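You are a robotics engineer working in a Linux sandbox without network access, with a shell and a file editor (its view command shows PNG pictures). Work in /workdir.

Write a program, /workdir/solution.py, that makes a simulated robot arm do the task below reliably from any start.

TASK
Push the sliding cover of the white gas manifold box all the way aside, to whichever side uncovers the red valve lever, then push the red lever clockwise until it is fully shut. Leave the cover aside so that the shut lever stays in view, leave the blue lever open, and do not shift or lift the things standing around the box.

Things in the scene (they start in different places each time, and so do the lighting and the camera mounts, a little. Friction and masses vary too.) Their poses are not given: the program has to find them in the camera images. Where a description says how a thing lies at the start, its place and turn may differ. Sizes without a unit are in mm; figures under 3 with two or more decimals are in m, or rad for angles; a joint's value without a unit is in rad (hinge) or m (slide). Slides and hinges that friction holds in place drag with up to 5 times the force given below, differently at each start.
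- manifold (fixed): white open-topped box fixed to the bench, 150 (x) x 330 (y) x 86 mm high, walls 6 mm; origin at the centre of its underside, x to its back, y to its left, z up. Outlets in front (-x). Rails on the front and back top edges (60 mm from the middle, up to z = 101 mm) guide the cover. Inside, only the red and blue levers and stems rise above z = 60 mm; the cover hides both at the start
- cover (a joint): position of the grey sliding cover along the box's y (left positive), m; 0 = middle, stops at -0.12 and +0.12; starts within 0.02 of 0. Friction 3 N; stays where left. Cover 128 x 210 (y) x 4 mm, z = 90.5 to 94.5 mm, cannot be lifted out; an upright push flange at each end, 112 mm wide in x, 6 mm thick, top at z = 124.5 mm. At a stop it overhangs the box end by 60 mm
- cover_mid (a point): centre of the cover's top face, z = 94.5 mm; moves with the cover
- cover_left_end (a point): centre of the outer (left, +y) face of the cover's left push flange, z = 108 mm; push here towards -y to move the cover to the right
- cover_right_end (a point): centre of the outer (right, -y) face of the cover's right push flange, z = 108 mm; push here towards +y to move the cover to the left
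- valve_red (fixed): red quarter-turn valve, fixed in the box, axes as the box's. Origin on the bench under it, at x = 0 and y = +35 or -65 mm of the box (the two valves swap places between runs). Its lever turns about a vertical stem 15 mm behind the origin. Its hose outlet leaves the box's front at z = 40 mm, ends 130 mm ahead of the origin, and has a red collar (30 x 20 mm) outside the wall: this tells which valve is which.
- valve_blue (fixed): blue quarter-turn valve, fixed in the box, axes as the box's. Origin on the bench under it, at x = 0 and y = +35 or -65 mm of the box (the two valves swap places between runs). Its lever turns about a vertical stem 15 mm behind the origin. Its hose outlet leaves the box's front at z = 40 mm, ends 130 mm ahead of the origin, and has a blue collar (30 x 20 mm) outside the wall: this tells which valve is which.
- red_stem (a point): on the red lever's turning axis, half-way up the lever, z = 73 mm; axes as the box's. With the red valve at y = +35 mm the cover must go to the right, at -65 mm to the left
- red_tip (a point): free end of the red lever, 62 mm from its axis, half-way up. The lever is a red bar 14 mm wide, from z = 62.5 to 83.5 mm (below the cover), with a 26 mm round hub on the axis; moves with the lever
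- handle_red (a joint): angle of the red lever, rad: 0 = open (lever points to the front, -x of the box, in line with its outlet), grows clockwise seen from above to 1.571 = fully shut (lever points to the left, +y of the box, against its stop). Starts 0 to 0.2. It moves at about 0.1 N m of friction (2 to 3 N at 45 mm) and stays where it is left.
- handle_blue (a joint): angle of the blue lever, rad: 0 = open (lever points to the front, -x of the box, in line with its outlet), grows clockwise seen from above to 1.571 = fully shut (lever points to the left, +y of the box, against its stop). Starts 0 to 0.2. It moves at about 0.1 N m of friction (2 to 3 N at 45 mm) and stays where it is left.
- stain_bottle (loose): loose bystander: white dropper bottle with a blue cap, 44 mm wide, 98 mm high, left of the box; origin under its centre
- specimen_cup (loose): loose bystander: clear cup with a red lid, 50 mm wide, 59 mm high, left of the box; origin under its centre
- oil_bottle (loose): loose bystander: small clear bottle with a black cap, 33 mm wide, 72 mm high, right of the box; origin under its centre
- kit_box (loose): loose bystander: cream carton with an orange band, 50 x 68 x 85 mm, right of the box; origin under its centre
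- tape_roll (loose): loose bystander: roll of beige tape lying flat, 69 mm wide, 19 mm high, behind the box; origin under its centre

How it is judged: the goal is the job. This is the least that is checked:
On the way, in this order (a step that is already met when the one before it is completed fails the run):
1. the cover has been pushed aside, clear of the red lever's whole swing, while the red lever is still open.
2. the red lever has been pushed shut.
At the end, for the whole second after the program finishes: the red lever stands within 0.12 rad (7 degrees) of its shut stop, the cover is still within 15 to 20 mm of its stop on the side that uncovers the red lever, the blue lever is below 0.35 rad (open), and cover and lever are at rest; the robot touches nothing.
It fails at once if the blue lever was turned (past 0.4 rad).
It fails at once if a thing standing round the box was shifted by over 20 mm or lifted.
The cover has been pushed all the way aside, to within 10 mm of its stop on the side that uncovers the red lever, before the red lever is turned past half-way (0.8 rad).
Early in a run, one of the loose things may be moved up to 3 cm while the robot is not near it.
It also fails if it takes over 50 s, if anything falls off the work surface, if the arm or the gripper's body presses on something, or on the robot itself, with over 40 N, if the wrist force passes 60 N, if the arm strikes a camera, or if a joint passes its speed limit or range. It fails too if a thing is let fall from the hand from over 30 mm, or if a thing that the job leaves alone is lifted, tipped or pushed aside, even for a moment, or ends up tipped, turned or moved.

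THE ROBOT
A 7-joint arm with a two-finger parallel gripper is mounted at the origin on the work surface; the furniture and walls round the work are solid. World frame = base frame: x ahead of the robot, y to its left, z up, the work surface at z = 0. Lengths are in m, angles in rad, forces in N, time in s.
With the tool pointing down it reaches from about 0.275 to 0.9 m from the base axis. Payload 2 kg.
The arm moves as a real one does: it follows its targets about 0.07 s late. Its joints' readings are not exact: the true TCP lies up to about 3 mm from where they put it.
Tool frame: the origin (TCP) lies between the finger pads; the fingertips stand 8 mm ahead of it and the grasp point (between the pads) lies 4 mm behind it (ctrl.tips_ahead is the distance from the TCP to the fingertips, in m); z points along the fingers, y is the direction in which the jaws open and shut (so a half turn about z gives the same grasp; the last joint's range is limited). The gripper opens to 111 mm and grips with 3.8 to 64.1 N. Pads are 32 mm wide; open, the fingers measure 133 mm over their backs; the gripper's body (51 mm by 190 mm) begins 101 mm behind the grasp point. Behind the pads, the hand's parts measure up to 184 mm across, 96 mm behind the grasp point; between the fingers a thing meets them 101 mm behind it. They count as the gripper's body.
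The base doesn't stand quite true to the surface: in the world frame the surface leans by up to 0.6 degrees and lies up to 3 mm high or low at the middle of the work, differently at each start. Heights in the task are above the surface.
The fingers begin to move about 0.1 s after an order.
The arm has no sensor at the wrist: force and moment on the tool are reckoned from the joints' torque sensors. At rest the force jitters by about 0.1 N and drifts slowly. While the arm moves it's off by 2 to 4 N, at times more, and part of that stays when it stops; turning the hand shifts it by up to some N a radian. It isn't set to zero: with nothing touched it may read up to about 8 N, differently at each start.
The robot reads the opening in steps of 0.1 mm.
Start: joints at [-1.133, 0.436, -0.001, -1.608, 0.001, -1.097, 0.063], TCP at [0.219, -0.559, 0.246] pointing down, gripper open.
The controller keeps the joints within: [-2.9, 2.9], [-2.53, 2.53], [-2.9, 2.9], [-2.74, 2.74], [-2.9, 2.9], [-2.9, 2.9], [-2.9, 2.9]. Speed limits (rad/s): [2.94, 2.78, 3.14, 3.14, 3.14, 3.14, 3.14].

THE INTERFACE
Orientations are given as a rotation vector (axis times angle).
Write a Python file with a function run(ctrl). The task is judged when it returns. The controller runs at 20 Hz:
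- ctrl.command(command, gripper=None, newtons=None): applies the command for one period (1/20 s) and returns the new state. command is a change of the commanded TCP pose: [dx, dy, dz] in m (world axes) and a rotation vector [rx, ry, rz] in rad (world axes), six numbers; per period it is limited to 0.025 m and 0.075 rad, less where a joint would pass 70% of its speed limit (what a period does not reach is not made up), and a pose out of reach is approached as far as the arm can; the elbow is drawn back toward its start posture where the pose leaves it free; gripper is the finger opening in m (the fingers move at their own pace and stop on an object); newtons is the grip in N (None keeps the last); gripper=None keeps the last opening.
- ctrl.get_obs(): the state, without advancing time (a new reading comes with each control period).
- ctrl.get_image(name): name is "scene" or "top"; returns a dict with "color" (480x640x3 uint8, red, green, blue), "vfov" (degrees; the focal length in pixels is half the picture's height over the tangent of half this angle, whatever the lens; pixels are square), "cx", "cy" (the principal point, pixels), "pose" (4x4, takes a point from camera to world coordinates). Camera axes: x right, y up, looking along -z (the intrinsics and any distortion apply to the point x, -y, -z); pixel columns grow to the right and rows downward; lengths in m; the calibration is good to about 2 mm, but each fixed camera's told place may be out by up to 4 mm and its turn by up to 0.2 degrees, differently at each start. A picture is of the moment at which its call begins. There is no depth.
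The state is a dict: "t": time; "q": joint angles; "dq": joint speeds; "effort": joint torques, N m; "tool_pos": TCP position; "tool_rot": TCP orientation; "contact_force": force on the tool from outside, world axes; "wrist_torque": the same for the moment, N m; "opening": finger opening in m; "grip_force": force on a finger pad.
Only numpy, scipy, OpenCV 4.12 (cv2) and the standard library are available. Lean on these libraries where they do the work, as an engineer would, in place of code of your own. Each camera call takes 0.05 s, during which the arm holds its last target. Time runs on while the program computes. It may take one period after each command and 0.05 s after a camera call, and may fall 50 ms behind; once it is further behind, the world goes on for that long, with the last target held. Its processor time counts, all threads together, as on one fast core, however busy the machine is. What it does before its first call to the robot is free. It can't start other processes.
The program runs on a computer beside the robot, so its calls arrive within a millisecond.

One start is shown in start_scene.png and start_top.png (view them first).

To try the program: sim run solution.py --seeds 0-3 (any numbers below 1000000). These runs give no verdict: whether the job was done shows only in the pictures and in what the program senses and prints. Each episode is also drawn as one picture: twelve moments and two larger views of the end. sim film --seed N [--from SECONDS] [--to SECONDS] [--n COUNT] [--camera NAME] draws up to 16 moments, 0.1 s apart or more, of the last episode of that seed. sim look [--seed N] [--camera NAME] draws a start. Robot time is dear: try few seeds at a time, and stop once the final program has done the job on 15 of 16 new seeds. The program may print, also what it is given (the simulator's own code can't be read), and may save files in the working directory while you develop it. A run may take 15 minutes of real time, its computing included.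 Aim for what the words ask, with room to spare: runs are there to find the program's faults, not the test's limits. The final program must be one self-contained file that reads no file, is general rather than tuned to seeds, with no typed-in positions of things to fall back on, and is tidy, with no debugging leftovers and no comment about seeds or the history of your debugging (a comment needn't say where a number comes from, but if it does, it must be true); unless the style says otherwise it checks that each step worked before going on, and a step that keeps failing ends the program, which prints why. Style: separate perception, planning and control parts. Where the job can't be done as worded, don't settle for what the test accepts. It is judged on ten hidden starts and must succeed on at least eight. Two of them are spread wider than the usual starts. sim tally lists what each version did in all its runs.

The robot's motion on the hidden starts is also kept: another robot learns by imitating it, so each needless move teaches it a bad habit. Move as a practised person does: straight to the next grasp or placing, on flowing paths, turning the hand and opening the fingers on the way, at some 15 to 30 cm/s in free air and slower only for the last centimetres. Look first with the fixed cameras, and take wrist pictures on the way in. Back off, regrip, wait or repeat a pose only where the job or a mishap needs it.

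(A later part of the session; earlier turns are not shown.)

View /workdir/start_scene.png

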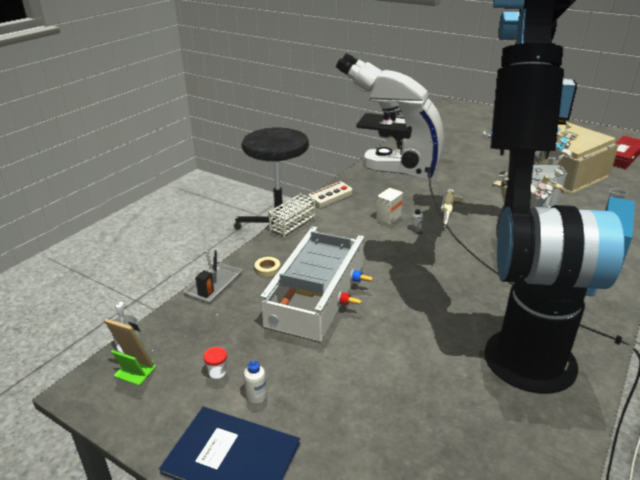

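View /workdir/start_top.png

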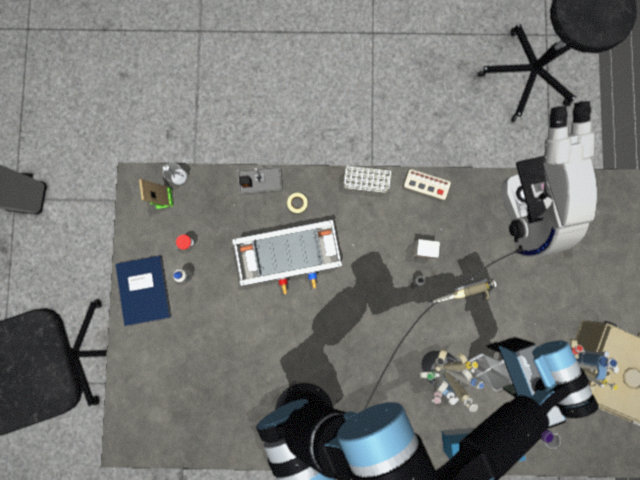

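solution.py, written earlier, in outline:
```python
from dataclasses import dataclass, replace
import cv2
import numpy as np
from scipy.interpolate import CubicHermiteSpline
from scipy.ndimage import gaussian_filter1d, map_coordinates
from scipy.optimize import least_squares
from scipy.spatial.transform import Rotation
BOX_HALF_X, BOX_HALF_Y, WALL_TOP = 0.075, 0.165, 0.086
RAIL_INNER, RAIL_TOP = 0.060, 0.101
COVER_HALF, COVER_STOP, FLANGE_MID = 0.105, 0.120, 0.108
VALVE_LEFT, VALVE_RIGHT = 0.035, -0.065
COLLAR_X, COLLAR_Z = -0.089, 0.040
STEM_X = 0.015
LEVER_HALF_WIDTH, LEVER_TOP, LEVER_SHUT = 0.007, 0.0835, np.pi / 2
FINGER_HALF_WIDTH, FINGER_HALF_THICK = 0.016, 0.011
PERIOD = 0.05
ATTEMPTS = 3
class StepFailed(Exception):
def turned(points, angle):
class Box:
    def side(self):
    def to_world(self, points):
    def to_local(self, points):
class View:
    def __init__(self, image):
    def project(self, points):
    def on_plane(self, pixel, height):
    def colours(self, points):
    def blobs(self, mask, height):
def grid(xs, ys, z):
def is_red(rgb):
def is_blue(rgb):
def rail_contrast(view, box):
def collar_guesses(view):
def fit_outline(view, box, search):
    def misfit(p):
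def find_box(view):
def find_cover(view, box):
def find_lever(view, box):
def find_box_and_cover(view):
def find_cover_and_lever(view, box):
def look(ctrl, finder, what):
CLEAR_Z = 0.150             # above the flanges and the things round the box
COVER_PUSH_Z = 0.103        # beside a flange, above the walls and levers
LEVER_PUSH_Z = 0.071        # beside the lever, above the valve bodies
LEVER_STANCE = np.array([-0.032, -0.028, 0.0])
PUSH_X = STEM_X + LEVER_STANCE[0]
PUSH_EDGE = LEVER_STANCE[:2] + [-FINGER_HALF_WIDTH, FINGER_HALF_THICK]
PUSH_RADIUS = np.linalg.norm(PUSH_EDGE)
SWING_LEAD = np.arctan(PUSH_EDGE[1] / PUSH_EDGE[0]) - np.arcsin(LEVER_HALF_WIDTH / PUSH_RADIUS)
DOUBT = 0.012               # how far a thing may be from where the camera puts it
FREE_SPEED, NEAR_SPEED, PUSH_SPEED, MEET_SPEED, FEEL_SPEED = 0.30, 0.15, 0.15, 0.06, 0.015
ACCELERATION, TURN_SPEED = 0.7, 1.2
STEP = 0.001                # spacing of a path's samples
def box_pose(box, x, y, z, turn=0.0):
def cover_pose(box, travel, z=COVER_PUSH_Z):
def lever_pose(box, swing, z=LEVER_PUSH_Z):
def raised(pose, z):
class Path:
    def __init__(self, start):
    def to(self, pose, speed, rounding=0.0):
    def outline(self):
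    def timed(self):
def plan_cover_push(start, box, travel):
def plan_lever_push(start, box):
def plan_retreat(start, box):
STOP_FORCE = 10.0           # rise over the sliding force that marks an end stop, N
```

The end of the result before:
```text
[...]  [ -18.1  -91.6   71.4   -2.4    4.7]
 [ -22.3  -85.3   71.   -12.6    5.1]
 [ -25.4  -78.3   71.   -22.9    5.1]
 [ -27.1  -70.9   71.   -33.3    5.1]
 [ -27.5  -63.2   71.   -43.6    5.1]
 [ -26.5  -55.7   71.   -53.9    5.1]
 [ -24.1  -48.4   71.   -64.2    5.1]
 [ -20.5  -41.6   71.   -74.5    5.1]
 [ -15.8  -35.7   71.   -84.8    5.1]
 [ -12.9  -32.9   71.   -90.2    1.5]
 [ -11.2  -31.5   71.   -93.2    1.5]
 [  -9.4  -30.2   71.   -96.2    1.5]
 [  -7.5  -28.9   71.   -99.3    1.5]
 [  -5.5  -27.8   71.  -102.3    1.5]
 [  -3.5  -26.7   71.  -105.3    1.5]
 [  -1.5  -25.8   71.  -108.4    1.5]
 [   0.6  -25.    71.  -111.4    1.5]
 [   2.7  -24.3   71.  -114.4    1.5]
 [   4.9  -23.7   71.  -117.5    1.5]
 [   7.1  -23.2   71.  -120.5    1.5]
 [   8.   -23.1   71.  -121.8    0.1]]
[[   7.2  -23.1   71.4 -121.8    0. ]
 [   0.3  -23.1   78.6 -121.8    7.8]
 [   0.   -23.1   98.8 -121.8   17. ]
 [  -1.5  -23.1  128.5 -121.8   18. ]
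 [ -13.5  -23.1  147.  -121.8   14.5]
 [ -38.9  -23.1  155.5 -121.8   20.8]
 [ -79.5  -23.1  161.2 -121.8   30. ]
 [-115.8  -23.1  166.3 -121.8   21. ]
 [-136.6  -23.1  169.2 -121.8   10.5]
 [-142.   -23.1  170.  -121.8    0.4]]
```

```bash
cd /workdir; cat solution.py wrap.txt > dev.py; sim run dev.py --seeds 0-1
cat > plot.py <<'E'
import pickle,sys,numpy as np
from solution import *
np.set_printoptions(suppress=True,precision=1,linewidth=170)
o0,L,I=pickle.load(open(sys.argv[1],'rb'));b=find_box(View(I[0]));p=o0['tool_pos'].copy()
for c,o in L:
    p=p+c[:3]
    if o['t']>float(sys.argv[2]): print('%.2f'%o['t'],b.to_local(p-[0,0,.008])*1000,turned(p-o['tool_pos'],-b.yaw)*1000,turned(o['contact_force']-o0['contact_force'],-b.yaw),o['opening'])
E
python3 plot.py $(ls data/r* | tail -1) 2.3
```

```text
seed 0: ran (11.55 s)
  peaks (forces smoothed over 0.04 s; joint_speed as a share of its limit): {'wrist_N': 28.74, 'joint_speed': 0.35}
  printed:
    Box(x=np.float64(0.5117415926161417), y=np.float64(-0.00471238101104275), yaw=np.float64(-0.25457869779040054), red_y=-0.065) -0.02299999999999998
    cover True 0.001099341354995913 5.0
    lever True 1.82784924175752 8.8
    (np.float64(0.11700000000000015), np.float64(1.570796326794898))
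    /workdir/data/r1799214527904462130.pkl
seed 1: ran (11.45 s)
  peaks (forces smoothed over 0.04 s; joint_speed as a share of its limit): {'wrist_N': 28.97, 'joint_speed': 0.36}
  printed:
    Box(x=np.float64(0.5681494748029662), y=np.float64(-0.05298924125331467), yaw=np.float64(0.2316092628607129), red_y=-0.065) 0.01000000000000005
    cover True -0.0033920709803803794 4.65
    lever True 1.9135586754986564 8.7
    (np.float64(0.11900000000000015), np.float64(1.533776210920968))
    /workdir/data/r1799214527709077297.pkl
seed 0 drawn, picture: /workdir/pics/film_9_0.png
seed 1 drawn, picture: /workdir/pics/film_9_1.png
2 run
2.35 [ -17. -151.  104.] [ 0.8  2.9 -2.9] [-6.8 -4.2 -1.8] 0.000488
2.40 [ -17.  -147.9  103.2] [ 0.9  4.  -0.9] [-7.2 -4.  -2. ] 0.000488
2.45 [ -17.  -144.9  103. ] [0.7 4.  0.1] [-6.8 -3.8 -1.3] 0.000488
2.50 [ -17.  -141.9  103. ] [0.8 3.5 0.3] [-6.6 -4.  -1.4] 0.000488
2.55 [ -17.  -138.9  103. ] [0.9 3.1 0.1] [-6.5 -4.  -1.1] 0.000488
2.60 [ -17.  -135.9  103. ] [ 0.7  2.9 -0.1] [-6.1 -3.8 -1. ] 0.000488
2.65 [ -17.  -132.7  103. ] [ 0.3  3.1 -0.4] [-5.7 -3.8 -1.1] 0.000488
2.70 [ -17.  -128.1  103. ] [ 0.2  5.5 -0.7] [ -5.2 -18.1 -10.1] 0.000488
2.75 [ -17.  -121.7  103. ] [ 0.3  9.7 -0.8] [ -3.6 -18.  -11.5] 0.000488
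2.80 [ -17.  -114.2  103. ] [ 0.3 13.3 -0.9] [ -3.4 -18.2 -11.6] 0.000488
2.85 [ -17.  -106.7  103. ] [ 0.3 14.6 -0.9] [ -5.  -18.2  -8.4] 0.000488
2.90 [-17.  -99.2 103. ] [ 0.4 14.3 -0.9] [ -5.  -16.8  -6.2] 0.000488
2.95 [-17.  -91.7 103. ] [ 0.4 13.7 -0.9] [ -5.  -16.   -5.8] 0.000488
3.00 [-17.  -84.2 103. ] [ 0.5 13.2 -1. ] [ -5.3 -16.   -6.1] 0.000488
3.05 [-17.  -76.7 103. ] [ 0.5 12.9 -1. ] [ -4.5 -15.6  -5.8] 0.000488
3.10 [-17.  -69.2 103. ] [ 0.6 12.8 -1. ] [ -4.9 -15.7  -4.8] 0.000488
3.15 [-17.  -61.7 103. ] [ 0.6 12.9 -1.1] [ -5.4 -16.9  -4.5] 0.000488
3.20 [-17.  -54.2 103. ] [ 0.7 12.9 -1.1] [ -6.  -16.9  -3. ] 0.000488
3.25 [-17.  -46.7 103. ] [ 0.7 13.  -1.1] [ -5.9 -16.8  -1.3] 0.000488
3.30 [-17.  -39.2 103. ] [ 0.8 13.1 -1.1] [ -6.9 -16.5  -1.2] 0.000488
3.35 [-17.  -31.7 103. ] [ 0.9 13.1 -1.2] [ -7.1 -16.9  -0. ] 0.000488
3.40 [-17.  -24.2 103. ] [ 0.9 13.2 -1.2] [ -7.8 -16.8   0.7] 0.000488
3.45 [-17.  -17.5 103. ] [ 1.  12.5 -1.2] [ -8.2 -16.5   1.7] 0.000488
3.50 [-17.  -12.5 103. ] [ 1.  10.4 -1.3] [ -8.8 -15.1   3. ] 0.000488
3.55 [-17.   -9.3 103. ] [ 1.   7.5 -1.3] [ -9.  -14.5   4. ] 0.000488
3.60 [-17.   -7.8 103. ] [ 1.1  4.5 -1.3] [ -8.9 -14.6   4.6] 0.000488
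3.65 [-17.  -7. 103.] [ 1.1  2.8 -1.3] [ -8.5 -14.9   4.5] 0.000488
3.70 [-17.   -6.3 103. ] [ 1.1  2.7 -1.3] [ -8.4 -15.4   3.9] 0.000488
3.75 [-17.   -5.5 103. ] [ 1.1  3.4 -1.3] [ -8.3 -15.6   2.6] 0.000488
3.80 [-17.   -4.8 103. ] [ 1.1  4.1 -1.3] [ -8.3 -16.2   2.6] 0.000488
3.85 [-17.  -4. 103.] [ 1.1  4.6 -1.3] [ -8.4 -16.3   2.8] 0.000488
3.90 [-17.   -3.3 103. ] [ 1.1  4.8 -1.3] [ -8.4 -16.3   3. ] 0.000488
3.95 [-17.   -2.5 103. ] [ 1.2  4.9 -1.3] [ -8.7 -16.1   3.2] 0.000488
4.00 [-17.   -1.8 103. ] [ 1.2  4.9 -1.3] [ -9.1 -15.8   3.5] 0.000488
4.05 [-17.  -1. 103.] [ 1.2  4.9 -1.3] [ -8.9 -15.7   3.4] 0.000488
4.10 [-17.   -0.3 103. ] [ 1.2  4.9 -1.3] [ -8.9 -15.7   3.6] 0.000488
4.15 [-17.    0.5 103. ] [ 1.2  4.8 -1.3] [ -8.9 -15.4   3.8] 0.000488
4.20 [-17.    1.2 103. ] [ 1.2  4.9 -1.3] [ -8.8 -15.4   3.8] 0.000488
4.25 [-17.   2. 103.] [ 1.2  4.9 -1.3] [ -8.3 -15.5   4. ] 0.000488
4.30 [-17.    2.7 103. ] [ 1.2  4.9 -1.3] [ -8.3 -15.5   3.7] 0.000488
4.35 [-17.    3.5 103. ] [ 1.2  4.9 -1.3] [ -8.6 -15.8   3.4] 0.000488
4.40 [-17.    4.2 103. ] [ 1.2  4.9 -1.3] [ -8.8 -15.8   3.5] 0.000488
4.45 [-17.   5. 103.] [ 1.2  4.9 -1.3] [ -8.6 -15.7   3.4] 0.000488
4.50 [-17.    5.7 103. ] [ 1.2  4.9 -1.3] [ -8.4 -15.8   4. ] 0.000488
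4.55 [-17.    6.5 103. ] [ 1.2  4.9 -1.3] [ -8.5 -15.8   4.1] 0.000488
4.60 [-17.    7.2 103. ] [ 1.2  4.9 -1.3] [ -8.6 -15.8   4.2] 0.000488
4.65 [-17.   8. 103.] [ 1.2  4.9 -1.3] [ -8.8 -16.    4.1] 0.000488
4.70 [-17.    8.7 103. ] [ 1.2  4.9 -1.3] [ -9.  -15.8   4.5] 0.000488
4.75 [-17.    9.5 103. ] [ 1.2  4.9 -1.3] [ -8.8 -16.1   4.5] 0.000488
4.80 [-17.   10.2 103. ] [ 1.3  5.2 -1.4] [ -8.  -20.5   4.2] 0.000488
4.85 [-17.  11. 103.] [ 1.3  5.9 -1.4] [ -7.9 -20.4   3.4] 0.000488
4.90 [-17.   11.7 103. ] [ 1.3  6.7 -1.4] [ -7.4 -22.7   4.1] 0.000488
4.95 [-17.   12.5 103. ] [ 1.3  7.4 -1.4] [ -7.  -24.8   3.6] 0.000488
5.00 [-17.   13.2 103. ] [ 1.3  8.1 -1.4] [ -6.8 -26.9   3.6] 0.000488
5.05 [-17.   12.3 103. ] [ 1.3  7.2 -1.4] [ -6.5 -27.7   4. ] 0.000488
5.10 [-17.    9.7 103. ] [ 1.3  4.7 -1.4] [ -6.4 -23.6   5. ] 0.000488
5.15 [-17.    5.3 103. ] [ 1.2  0.3 -1.3] [ -8.6 -16.5   6.2] 0.000488
5.20 [-17.   -0.8 103. ] [ 1.  -5.6 -1.1] [-8.9 -4.6 -0.4] 0.000488
5.25 [-17.   -8.2 103. ] [ -0.3 -11.3  -0.7] [-6.9 -2.4 -0.8] 0.000488
5.30 [-17.  -15.7 103. ] [ -0.7 -13.2  -0.5] [-6.2 -1.6 -1.2] 0.000488
5.35 [-17.  -23.2 103. ] [ -0.4 -12.8  -0.3] [-7.  -2.2 -0.7] 0.000488
5.40 [-17.  -30.7 103. ] [ -0.3 -11.8  -0.3] [-6.7 -2.8 -0.9] 0.000488
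5.45 [-17.  -38.2 103. ] [ -0.4 -11.   -0.4] [-6.5 -3.7 -0.2] 0.000488
5.50 [-17.  -45.7 103. ] [ -0.5 -10.6  -0.5] [-6.4 -3.3 -0.9] 0.000488
5.55 [-17.  -53.2 103. ] [ -0.6 -10.4  -0.5] [-6.3 -2.8 -0.4] 0.000488
5.60 [-17.  -60.7 103. ] [ -0.7 -10.4  -0.6] [-7.  -2.8 -0.5] 0.000488
5.65 [-17.  -68.2 103. ] [ -0.7 -10.5  -0.6] [-7.  -3.1 -0.6] 0.000488
5.70 [-17.  -75.7 103. ] [ -0.7 -10.5  -0.5] [-6.3 -3.5 -1.2] 0.000488
5.75 [-17.  -82.1 102.9] [-0.7 -9.4 -0.6] [-5.9 -3.1 -0.1] 0.000488
5.80 [-17.  -86.7 101.6] [-0.8 -7.  -1.8] [-6.8 -3.1 -0.6] 0.000488
5.85 [-17.  -89.7  99.1] [-1.1 -4.2 -4. ] [-6.4 -2.9 -0.3] 0.000488
5.90 [-17.  -91.5  95.2] [-1.5 -1.9 -6.5] [-6.2 -3.9  0.5] 0.000488
5.95 [-17.  -91.9  89.5] [-1.9 -0.1 -9.2] [-5.7 -4.   0.5] 0.000488
6.00 [-17.  -91.9  82.6] [ -2.    0.5 -11. ] [-5.9 -3.1  0.7] 0.000488
6.05 [-17.  -91.9  77.1] [-1.7  0.3 -9.5] [-6.5 -3.1  0. ] 0.000488
6.10 [-17.1 -91.7  73.5] [-0.7  0.1 -5.7] [-6.5 -2.1 -1.6] 0.000488
6.15 [-18.  -90.6  71.5] [ 0.   0.8 -1.5] [-6.  -2.7 -1.6] 0.000488
6.20 [-19.5 -88.7  71. ] [0.  2.1 1.9] [-5.2 -3.2 -1.4] 0.000488
6.25 [-20.9 -86.6  71. ] [0.3 3.2 3.4] [-5.6 -3.3 -1.5] 0.000488
6.30 [-22.2 -84.4  71. ] [0.9 4.  3.5] [-5.8 -2.6 -1. ] 0.000488
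6.35 [-23.4 -82.1  71. ] [1.  4.1 2.8] [-5.1 -2.  -0.3] 0.000488
6.40 [-24.4 -79.8  71. ] [0.7 3.7 2. ] [-4.7 -2.3 -0.2] 0.000488
6.45 [-25.3 -77.4  71. ] [0.4 3.1 1.5] [-4.9 -1.6 -0.1] 0.000488
6.50 [-26. -75.  71.] [0.4 3.1 1.3] [-5.2 -8.1 -1.5] 0.000488
6.55 [-26.6 -72.5  71. ] [0.6 3.9 1.3] [-4.  -8.  -1.9] 0.000488
6.60 [-27.1 -70.   71. ] [0.9 4.4 1.4] [-3.6 -7.7 -0.2] 0.000488
6.65 [-27.4 -67.4  71. ] [1.2 4.8 1.4] [-3.5 -6.9  0.4] 0.000488
6.70 [-27.5 -64.9  71. ] [1.6 4.9 1.4] [-3.3 -5.9  0.8] 0.000488
6.75 [-27.5 -62.3  71. ] [1.9 4.9 1.4] [-3.8 -6.2  1.4] 0.000488
6.80 [-27.3 -59.8  71. ] [2.2 4.9 1.4] [-4.5 -6.4  1.3] 0.000488
6.85 [-27.  -57.3  71. ] [2.5 4.9 1.4] [-3.5 -5.9  1.3] 0.000488
6.90 [-26.5 -54.8  71. ] [2.9 4.8 1.4] [-3.6 -5.9  3.6] 0.000488
6.95 [-25.9 -52.3  71. ] [3.2 4.8 1.4] [-3.7 -6.1  3.5] 0.000488
7.00 [-25.1 -49.9  71. ] [3.6 4.7 1.4] [-3.8 -5.8  2.8] 0.000488
7.05 [-24.2 -47.5  71. ] [3.9 4.6 1.4] [-3.3 -6.2  3.6] 0.000488
7.10 [-23.2 -45.2  71. ] [4.3 4.5 1.5] [-3.8 -4.9  4.5] 0.000488
7.15 [-22.  -42.9  71. ] [4.7 4.4 1.5] [-3.4 -5.   5.6] 0.000488
7.20 [-20.6 -40.7  71. ] [5.  4.2 1.5] [-2.9 -3.5  5.3] 0.000488
7.25 [-19.2 -38.6  71. ] [5.3 4.  1.5] [-2.3 -4.2  4.5] 0.000488
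7.30 [-17.6 -36.6  71. ] [5.6 3.8 1.5] [-2.1 -4.8  5.5] 0.000488
7.35 [-15.9 -34.7  71. ] [5.9 3.5 1.5] [-2.3 -4.3  5.9] 0.000488
7.40 [-14.3 -33.1  71. ] [6.  3.1 1.6] [-2.1 -3.9  6.3] 0.000488
7.45 [-13.5 -32.4  71. ] [5.2 2.  1.7] [-1.2 -3.7  5.2] 0.000488
7.50 [-13.  -31.9  71. ] [4.6 1.3 2. ] [-0.6 -3.   5.7] 0.000488
7.55 [-12.4 -31.4  71. ] [4.6 1.1 2.3] [-0.6 -2.2  5.2] 0.000488
7.60 [-11.8 -30.9  71. ] [5.  1.2 2.3] [-0.8 -1.8  3.9] 0.000488
7.65 [-11.2 -30.4  71. ] [5.4 1.3 2.2] [-0.6 -2.2  1.4] 0.000488
7.70 [-10.6 -30.   71. ] [5.6 1.3 2.1] [-0.5 -2.2 -1.2] 0.000488
7.75 [-10.  -29.5  71. ] [5.7 1.2 2.1] [-0.4 -2.3 -2. ] 0.000488
7.80 [ -9.4 -29.1  71. ] [5.8 1.2 2.1] [-0.4 -2.  -1.5] 0.000488
7.85 [ -8.8 -28.7  71. ] [5.9 1.1 2.1] [-0.2 -2.3 -0.6] 0.000488
7.90 [ -8.2 -28.3  71. ] [5.9 1.  2.1] [-0.4 -1.8 -0.2] 0.000488
7.95 [ -7.6 -27.9  71. ] [5.9 0.9 2.1] [-0.5 -2.  -0.3] 0.000488
8.00 [ -6.9 -27.5  71. ] [5.9 0.8 2.1] [-0.7 -2.2  0.2] 0.000488
8.05 [ -6.3 -27.1  71. ] [5.9 0.7 2.1] [-0.2 -1.7  0.1] 0.000488
8.10 [ -5.6 -26.7  71. ] [5.9 0.6 2.1] [-0.1 -1.4  0.2] 0.000488
8.15 [ -5.  -26.4  71. ] [5.9 0.5 2.1] [-0.4 -1.6  0.4] 0.000488
8.20 [ -4.3 -26.   71. ] [5.9 0.4 2.1] [-0.3 -1.9  0.6] 0.000488
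8.25 [ -3.6 -25.7  71. ] [5.9 0.4 2.1] [-0.7 -2.4  0.9] 0.000488
8.30 [ -2.9 -25.4  71. ] [5.9 0.3 2.1] [-0.7 -2.   1. ] 0.000488
8.35 [ -2.3 -25.   71. ] [5.9 0.2 2.2] [-0.7 -2.5  1.4] 0.000488
8.40 [ -1.6 -24.7  71. ] [5.9 0.1 2.2] [-1.1 -2.1  1.2] 0.000488
8.45 [ -0.9 -24.5  71. ] [6.3 0.  2.2] [-3.4 -2.2  2.8] 0.000488
8.50 [ -0.2 -24.2  71. ] [7.2 0.1 2.3] [-3.7 -1.7  5.2] 0.000488
8.55 [  0.5 -23.9  71. ] [8.  0.1 2.3] [-5.7 -1.5  7.2] 0.000488
8.60 [  1.2 -23.7  71. ] [8.8 0.  2.3] [-7.  -1.9  8.7] 0.000488
8.65 [  1.9 -23.4  71. ] [9.6 0.  2.3] [-8.9 -1.8 10.8] 0.000488
8.70 [  2.7 -23.2  71. ] [10.5 -0.   2.3] [-10.7  -1.4  12.9] 0.000488
8.75 [  3.4 -23.   71. ] [11.3 -0.1  2.4] [-12.   -1.   14.3] 0.000488
8.80 [  4.1 -22.8  71. ] [12.1 -0.2  2.4] [-13.4  -0.8  16.6] 0.000488
8.85 [  3.3 -22.8  71.4] [11.5 -0.4  2.8] [-14.6   0.   18.6] 0.000488
8.90 [  1.  -22.8  72.6] [ 9.2 -0.5  4.1] [-13.2   0.   20.1] 0.000488
8.95 [ -2.  -22.8  75.1] [ 6.4 -0.4  6.3] [-7.3 -1.4  7.6] 0.000488
9.00 [ -3.7 -22.8  78.6] [ 5.1 -0.3  8.6] [ 0.5 -2.7 -6.3] 0.000488
9.05 [ -3.9 -22.8  83.6] [ 4.9  0.2 10.6] [ 2.4 -4.  -4.9] 0.000488
9.10 [ -3.9 -22.8  90.3] [ 4.8  0.6 12.5] [ 3.2 -3.9 -4.2] 0.000488
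9.15 [ -3.9 -22.8  98.8] [ 4.4  0.7 14.5] [ 3.7 -3.7 -4. ] 0.000488
9.20 [ -3.9 -22.8 109. ] [ 2.9  0.3 16.1] [ 6.3 -4.  -1.4] 0.000488
9.25 [ -4.1 -22.8 119.7] [ 1.1 -0.1 16.3] [ 6.6 -3.6 -0.7] 0.000488
9.30 [ -5.5 -22.8 128.5] [-1.1 -0.2 14. ] [ 7.2 -3.5 -0.1] 0.000488
9.35 [ -8.2 -22.8 135.9] [-3.7 -0.3 10.8] [ 8.4 -2.8 -0.2] 0.000488
9.40 [-12.2 -22.8 142. ] [-6.2 -0.5  8.2] [ 6.9 -3.6 -0.7] 0.000488
9.45 [-17.5 -22.8 147. ] [-8.7 -0.7  6. ] [ 7.  -3.6 -0.3] 0.000488
9.50 [-24.2 -22.8 150.9] [-10.9  -0.8   4.6] [ 8.2 -3.3 -1. ] 0.000488
9.55 [-32.6 -22.8 153.7] [-12.9  -0.8   3.4] [ 7.9 -3.7 -0.5] 0.000488
9.60 [-42.8 -22.8 155.5] [-14.9  -0.6   2.3] [ 7.8 -4.2  0.3] 0.000488
9.65 [-54.8 -22.8 157.2] [-16.7  -0.4   2.2] [ 7.8 -4.8  0.1] 0.000488
9.70 [-68.6 -22.8 159.1] [-18.7  -0.1   2.9] [ 8.3 -4.5 -0.8] 0.000488
9.75 [-83.4 -22.8 161.2] [-20.    0.1   3.6] [ 8.  -4.5 -0.9] 0.000488
9.80 [-97.3 -22.8 163.1] [-19.    0.3   3.8] [ 7.5 -3.8 -0.3] 0.000488
9.85 [-109.4  -22.8  164.9] [-16.3   0.3   3.3] [ 6.9 -3.4  0.3] 0.000488
9.90 [-119.8  -22.8  166.3] [-13.4  -0.2   2.4] [ 5.7 -3.9  0.6] 0.000488
9.95 [-128.4  -22.8  167.5] [-10.9  -0.7   1.4] [ 6.1 -4.2  0.6] 0.000488
10.00 [-135.3  -22.8  168.5] [-8.8 -1.3  0.6] [ 5.7 -4.6 -0.3] 0.000488
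10.05 [-140.5  -22.8  169.2] [-6.7 -1.6 -0. ] [ 5.1 -2.8 -0.3] 0.000488
10.10 [-144.   -22.8  169.7] [-4.7 -1.4 -0.5] [ 6.  -2.7  0.7] 0.000488
10.15 [-145.7  -22.8  170. ] [-2.6 -0.9 -0.7] [ 6.5 -2.5  0.4] 0.000488
10.20 [-145.9  -22.8  170. ] [-0.7 -0.6 -0.9] [ 6.5 -3.4 -0.1] 0.000488
```

View /workdir/pics/film_9_0.png

```bash
cd /workdir; python3 plot.py $(ls data/r* | head -1) 2.2 | awk 'NR%2==0 && NR<140'; python3 - <<'E'
import pickle,glob
from solution import *
for f in glob.glob('data/r*'):
    o0,L,I=pickle.load(open(f,'rb'));b=find_box(View(I[0]))
    for c,o in L[90:180:8]:
        r=Rotation.from_rotvec(o['tool_rot']).as_matrix();print(round(o['t'],2),round(b.yaw-np.arctan2(r[1,0],r[0,0]),3),turned(r[:,2],-b.yaw).round(4),o['wrist_torque'].round(2))
E
```

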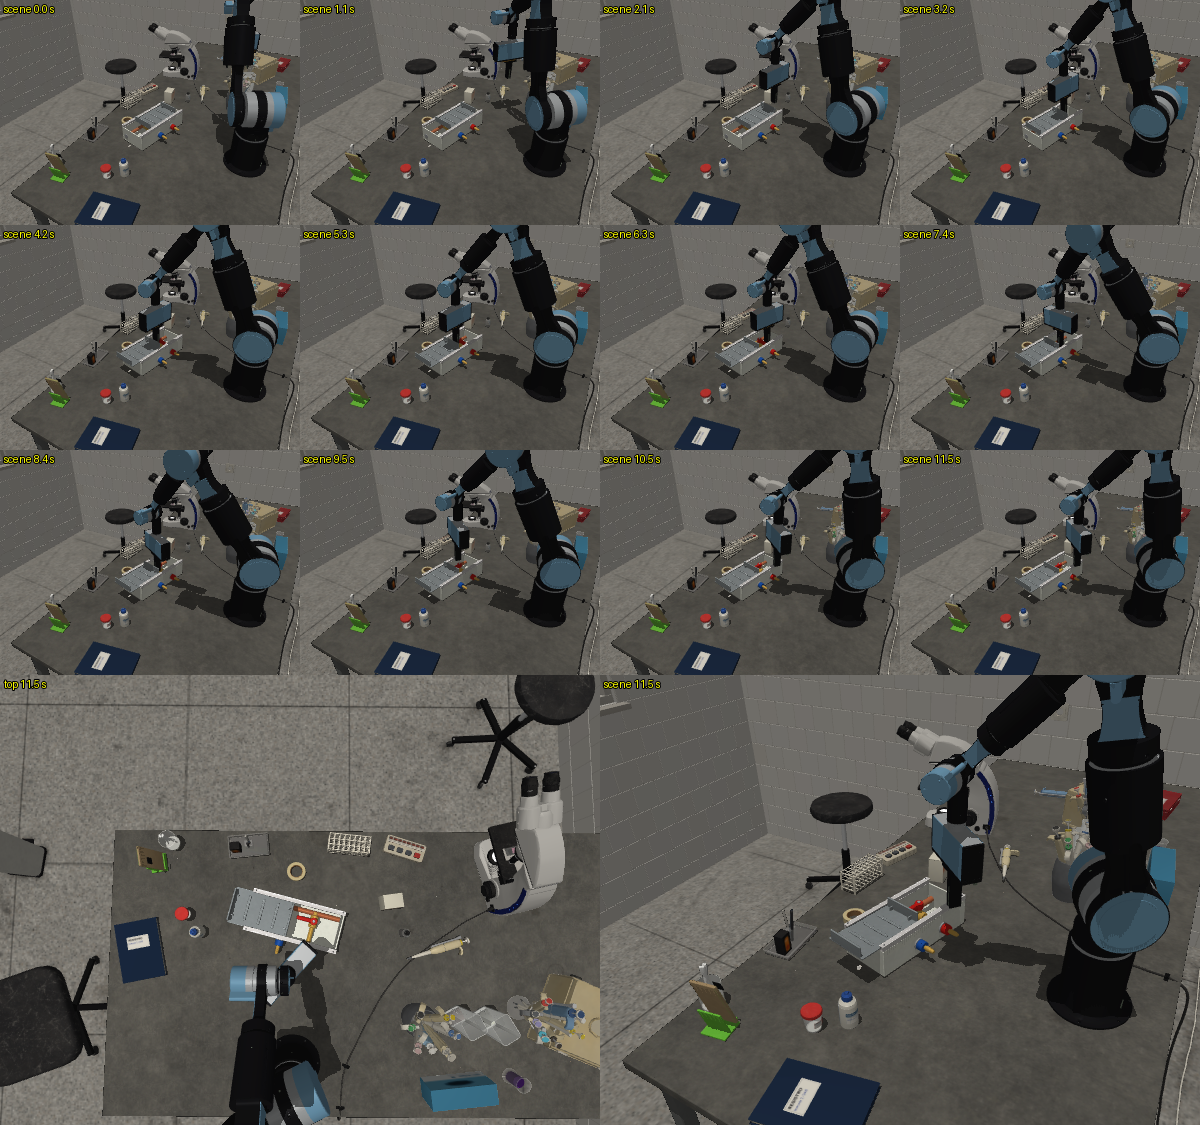

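```text
2.30 [ -17.  -124.   126.7] [ -1.6  -1.  -10.1] [3.9 7.5 0.3] 0.000488
2.40 [ -17.  -123.9  112.8] [ 0.4  0.5 -8.3] [ 3.7  7.3 -0.3] 0.000488
2.50 [ -17.  -120.1  105.2] [ 1.7  4.1 -3. ] [ 2.8  6.8 -1.2] 0.000488
2.60 [ -17.  -113.9  103.1] [1.9 5.2 1. ] [ 3.   6.7 -1.5] 0.000488
2.70 [ -17.  -107.9  103. ] [0.9 3.8 1.3] [ 2.9  6.9 -0.8] 0.000488
2.80 [ -17.  -101.9  103. ] [ 0.   5.3 -0.2] [ 2.1 -3.4 -9.6] 0.000488
2.90 [-17.  -92.9 103. ] [ 0.1 10.7 -0.8] [ 2.8 -6.  -9.9] 0.000488
3.00 [-17.  -78.4 103. ] [ 0.1 15.5 -0.8] [ 2.5 -7.1 -4.6] 0.000488
3.10 [-17.  -63.4 103. ] [ 0.1 15.1 -0.8] [ 2.7 -5.7 -7.3] 0.000488
3.20 [-17.  -48.4 103. ] [ 0.1 13.9 -0.9] [ 3.5 -6.1 -7.9] 0.000488
3.30 [-17.  -33.4 103. ] [ 0.2 13.6 -0.9] [ 2.6 -6.5 -7.4] 0.000488
3.40 [-17.  -18.8 103. ] [ 0.2 13.1 -0.9] [ 2.3 -6.  -6.3] 0.000488
3.50 [-17.   -9.8 103. ] [ 0.2  8.3 -0.9] [ 3.6 -4.5 -9.3] 0.000488
3.60 [-17.   -7.2 103. ] [ 0.2  3.  -0.9] [ 4.  -3.9 -9.7] 0.000488
3.70 [-17.   -5.7 103. ] [ 0.3  3.  -1. ] [ 4.7 -5.  -9.8] 0.000488
3.80 [-17.   -4.2 103. ] [ 0.3  4.2 -1.1] [  5.6  -4.9 -10.3] 0.000488
3.90 [-17.   -2.7 103. ] [ 0.3  4.6 -1.3] [ 5.2 -4.8 -9.9] 0.000488
4.00 [-17.   -1.2 103. ] [ 0.3  4.6 -1.4] [ 5.  -4.7 -9.9] 0.000488
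4.10 [-17.    0.3 103. ] [ 0.4  4.5 -1.5] [  4.9  -4.5 -10.4] 0.000488
4.20 [-17.    1.8 103. ] [ 0.4  4.5 -1.5] [ 4.7 -4.9 -9.6] 0.000488
4.30 [-17.    3.3 103. ] [ 0.4  4.6 -1.5] [ 4.4 -4.6 -9.4] 0.000488
4.40 [-17.    4.8 103. ] [ 0.4  4.6 -1.5] [ 4.1 -4.6 -9.7] 0.000488
4.50 [-17.    6.3 103. ] [ 0.3  5.7 -1.5] [  4.4 -10.6 -13. ] 0.000488
4.60 [-17.    7.8 103. ] [ 0.3  7.2 -1.6] [  4.6 -14.5 -15.7] 0.000488
4.70 [-17.    7.7 103. ] [ 0.3  7.  -1.6] [  4.7 -17.5 -18. ] 0.000488
4.80 [-17.    0.7 103. ] [ 0.3  0.1 -1.5] [  3.6  -5.6 -10.9] 0.000488
4.90 [-17.  -12.9 103. ] [ -0.1 -10.8  -1.7] [ 2.7  9.  -0.5] 0.000488
5.00 [-17.  -27.9 103. ] [ -1.6 -12.1  -1.8] [ 2.9  7.1 -0.1] 0.000488
5.10 [-17.  -42.9 103. ] [-0.7 -9.5 -0.9] [3.9 7.5 0.4] 0.000488
5.20 [-17.  -57.9 103. ] [ 0.4 -8.2 -0.1] [3.8 7.7 0.7] 0.000488
5.30 [-17.  -72.9 103. ] [ 0.4 -8.3  0.1] [3.2 7.6 0.5] 0.000488
5.40 [-17.  -86.7 102.9] [ 0.2 -7.5 -0.1] [3.5 6.7 1.1] 0.000488
5.50 [-17.  -94.2  99. ] [ 0.1 -2.3 -3.1] [3.4 5.6 0.9] 0.000488
5.60 [-17.  -96.4  89.3] [ 0.5  1.2 -7.5] [1.7 6.9 1.1] 0.000488
5.70 [-17.  -96.4  77. ] [-0.7  1.8 -8.6] [2.8 6.1 1.1] 0.000488
5.80 [-18.  -95.1  71.5] [-0.2  0.6 -1.4] [ 3.4  5.6 -0.5] 0.000488
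5.90 [-21. -91.  71.] [-0.6  1.8  3.2] [ 3.1  6.4 -0.6] 0.000488
6.00 [-23.4 -86.6  71. ] [-0.   2.9  2.5] [1.9 5.  0.2] 0.000488
6.10 [-25.3 -81.8  71. ] [-0.3  3.8  1.3] [ 2.1 -2.2 -6.5] 0.000488
6.20 [-26.7 -76.9  71. ] [0.1 5.  0.7] [ 1.3 -2.6 -6.4] 0.000488
6.30 [-27.4 -71.9  71. ] [0.7 5.1 0.7] [ 0.9 -3.  -5.8] 0.000488
6.40 [-27.5 -66.8  71. ] [1.4 5.  0.9] [ 1.  -4.1 -2. ] 0.000488
6.50 [-27.  -61.7  71. ] [2.1 5.  0.9] [ 0.8 -5.4 -1.8] 0.000488
6.60 [-25.9 -56.7  71. ] [3.  4.9 1. ] [ 0.2 -4.9 -1.5] 0.000488
6.70 [-24.2 -51.9  71. ] [3.8 4.5 1. ] [-2.6 -4.8  0.2] 0.000488
6.80 [-21.9 -47.3  71. ] [4.7 4.1 1.1] [-2.8 -4.5  0.5] 0.000488
6.90 [-19.1 -43.1  71. ] [5.6 3.5 1.2] [-4.5 -3.7  1. ] 0.000488
7.00 [-15.9 -39.2  71. ] [6.4 2.7 1.3] [-5.1 -3.1  3.5] 0.000488
7.10 [-13.5 -36.8  71. ] [6.  0.9 1.4] [-7.8 -1.9  5. ] 0.000488
7.20 [-12.4 -35.9  71. ] [ 5.  -0.3  1.8] [-8.  -1.2  7.1] 0.000488
7.30 [-11.2 -34.9  71. ] [ 5.9 -0.1  1.7] [-9.4 -0.4  5.2] 0.000488
7.40 [-10. -34.  71.] [ 6.8 -0.   1.6] [-9.8  0.2  3.6] 0.000488
7.50 [ -8.8 -33.2  71. ] [ 7.1 -0.3  1.6] [-10.7   1.6   3.9] 0.000488
7.60 [ -7.5 -32.3  71. ] [ 7.1 -0.6  1.7] [-10.6   2.3   4.5] 0.000488
7.70 [ -6.2 -31.6  71. ] [ 7.1 -1.   1.7] [-10.    2.5   5. ] 0.000488
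7.80 [ -4.9 -30.8  71. ] [ 7.1 -1.4  1.7] [-10.1   3.1   6.1] 0.000488
7.90 [ -3.6 -30.2  71. ] [ 7.1 -1.7  1.7] [-10.2   3.4   5.3] 0.000488
8.00 [ -2.2 -29.5  71. ] [ 7.1 -2.   1.8] [-10.    3.4   5.5] 0.000488
8.10 [ -0.8 -28.9  71. ] [ 7.1 -2.3  1.9] [-10.4   4.2   5.4] 0.000488
8.20 [  0.6 -28.4  71. ] [ 7.1 -2.5  2. ] [-10.1   5.2   4.9] 0.000488
8.30 [  2.  -27.9  71. ] [ 7.1 -2.8  2. ] [-10.9   5.3   4.6] 0.000488
8.40 [  3.4 -27.5  71. ] [ 7.1 -3.   2.1] [-11.    6.2   4.2] 0.000488
8.50 [  4.9 -27.1  71. ] [ 8.1 -3.2  2.2] [-14.    6.1   6.7] 0.000488
8.60 [  6.3 -26.8  71. ] [ 9.7 -3.4  2.2] [-17.7   7.3   9.3] 0.000488
8.70 [  7.7 -26.5  71. ] [11.2 -3.8  2.3] [-21.    7.7  12.4] 0.000488
8.80 [  4.5 -26.5  72.6] [ 8.2 -4.1  4. ] [-20.3   7.1  15.2] 0.000488
8.90 [ -0.1 -26.5  78.6] [ 4.  -3.8  8.7] [-8.7  2.2 -4.2] 0.000488
9.00 [ -0.3 -26.5  90.3] [ 3.7 -2.  12.3] [-5.6  0.9 -3.2] 0.000488
9.10 [ -0.3 -26.5 109. ] [ 1.7 -0.8 15.2] [-2.9 -0.7 -1.4] 0.000488
4.6 -0.001 [-0.0012 -0.0057 -1.    ] [-2.43  2.13  0.38]
5.0 -0.001 [-0.002  -0.0103 -0.9999] [-4.84  2.3   0.46]
5.4 -0.004 [ 1.2e-03  5.0e-04 -1.0e+00] [0.09 0.97 0.23]
5.8 -0.001 [ 0.0019  0.     -1.    ] [0.11 1.03 0.26]
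6.2 0.037 [-6.2e-03  3.0e-04 -1.0e+00] [0.01 0.74 0.2 ]
6.6 0.499 [-0.0023 -0.0031 -1.    ] [-1.01  0.81  0.2 ]
7.0 0.98 [-0.005  -0.0036 -1.    ] [-0.5   0.96  0.19]
7.4 1.458 [-0.0081 -0.0028 -1.    ] [0.08 0.62 0.2 ]
7.8 1.656 [-0.0096 -0.0026 -1.    ] [0.33 0.32 0.31]
8.2 1.797 [-0.0098 -0.0017 -1.    ] [0.48 0.21 0.3 ]
8.6 1.938 [-0.0166 -0.0011 -0.9999] [1.02 1.54 0.37]
9.0 2.03 [-0.0191 -0.0029 -0.9998] [0.35 0.08 0.29]
4.6 -0.001 [ 0.0042 -0.0104 -0.9999] [-4.44 -1.31  0.5 ]
5.0 -0.006 [ 0.0039 -0.001  -1.    ] [0.15 0.09 0.28]
5.4 0.001 [ 2.e-04 -2.e-04 -1.e+00] [ 0.1  -0.04  0.34]
5.8 0.009 [-0.0022  0.0017 -1.    ] [ 0.06 -0.    0.25]
6.2 0.441 [-0.0012 -0.0035 -1.    ] [-1.66 -0.13  0.25]
6.6 0.921 [-0.0031 -0.0033 -1.    ] [-1.58  0.36  0.23]
7.0 1.401 [-8.2e-03 -2.0e-04 -1.0e+00] [-1.01  1.34  0.23]
7.4 1.639 [-0.0119  0.0022 -0.9999] [-0.2   1.92  0.09]
7.8 1.782 [-0.0123  0.005  -0.9999] [0.34 2.11 0.18]
8.2 1.923 [-0.0127  0.0064 -0.9999] [0.73 2.13 0.19]
8.6 2.063 [-0.0186  0.0088 -0.9998] [0.88 3.5  0.2 ]
9.0 2.116 [-0.0103  0.0025 -0.9999] [-0.04  0.47 -0.03]
```

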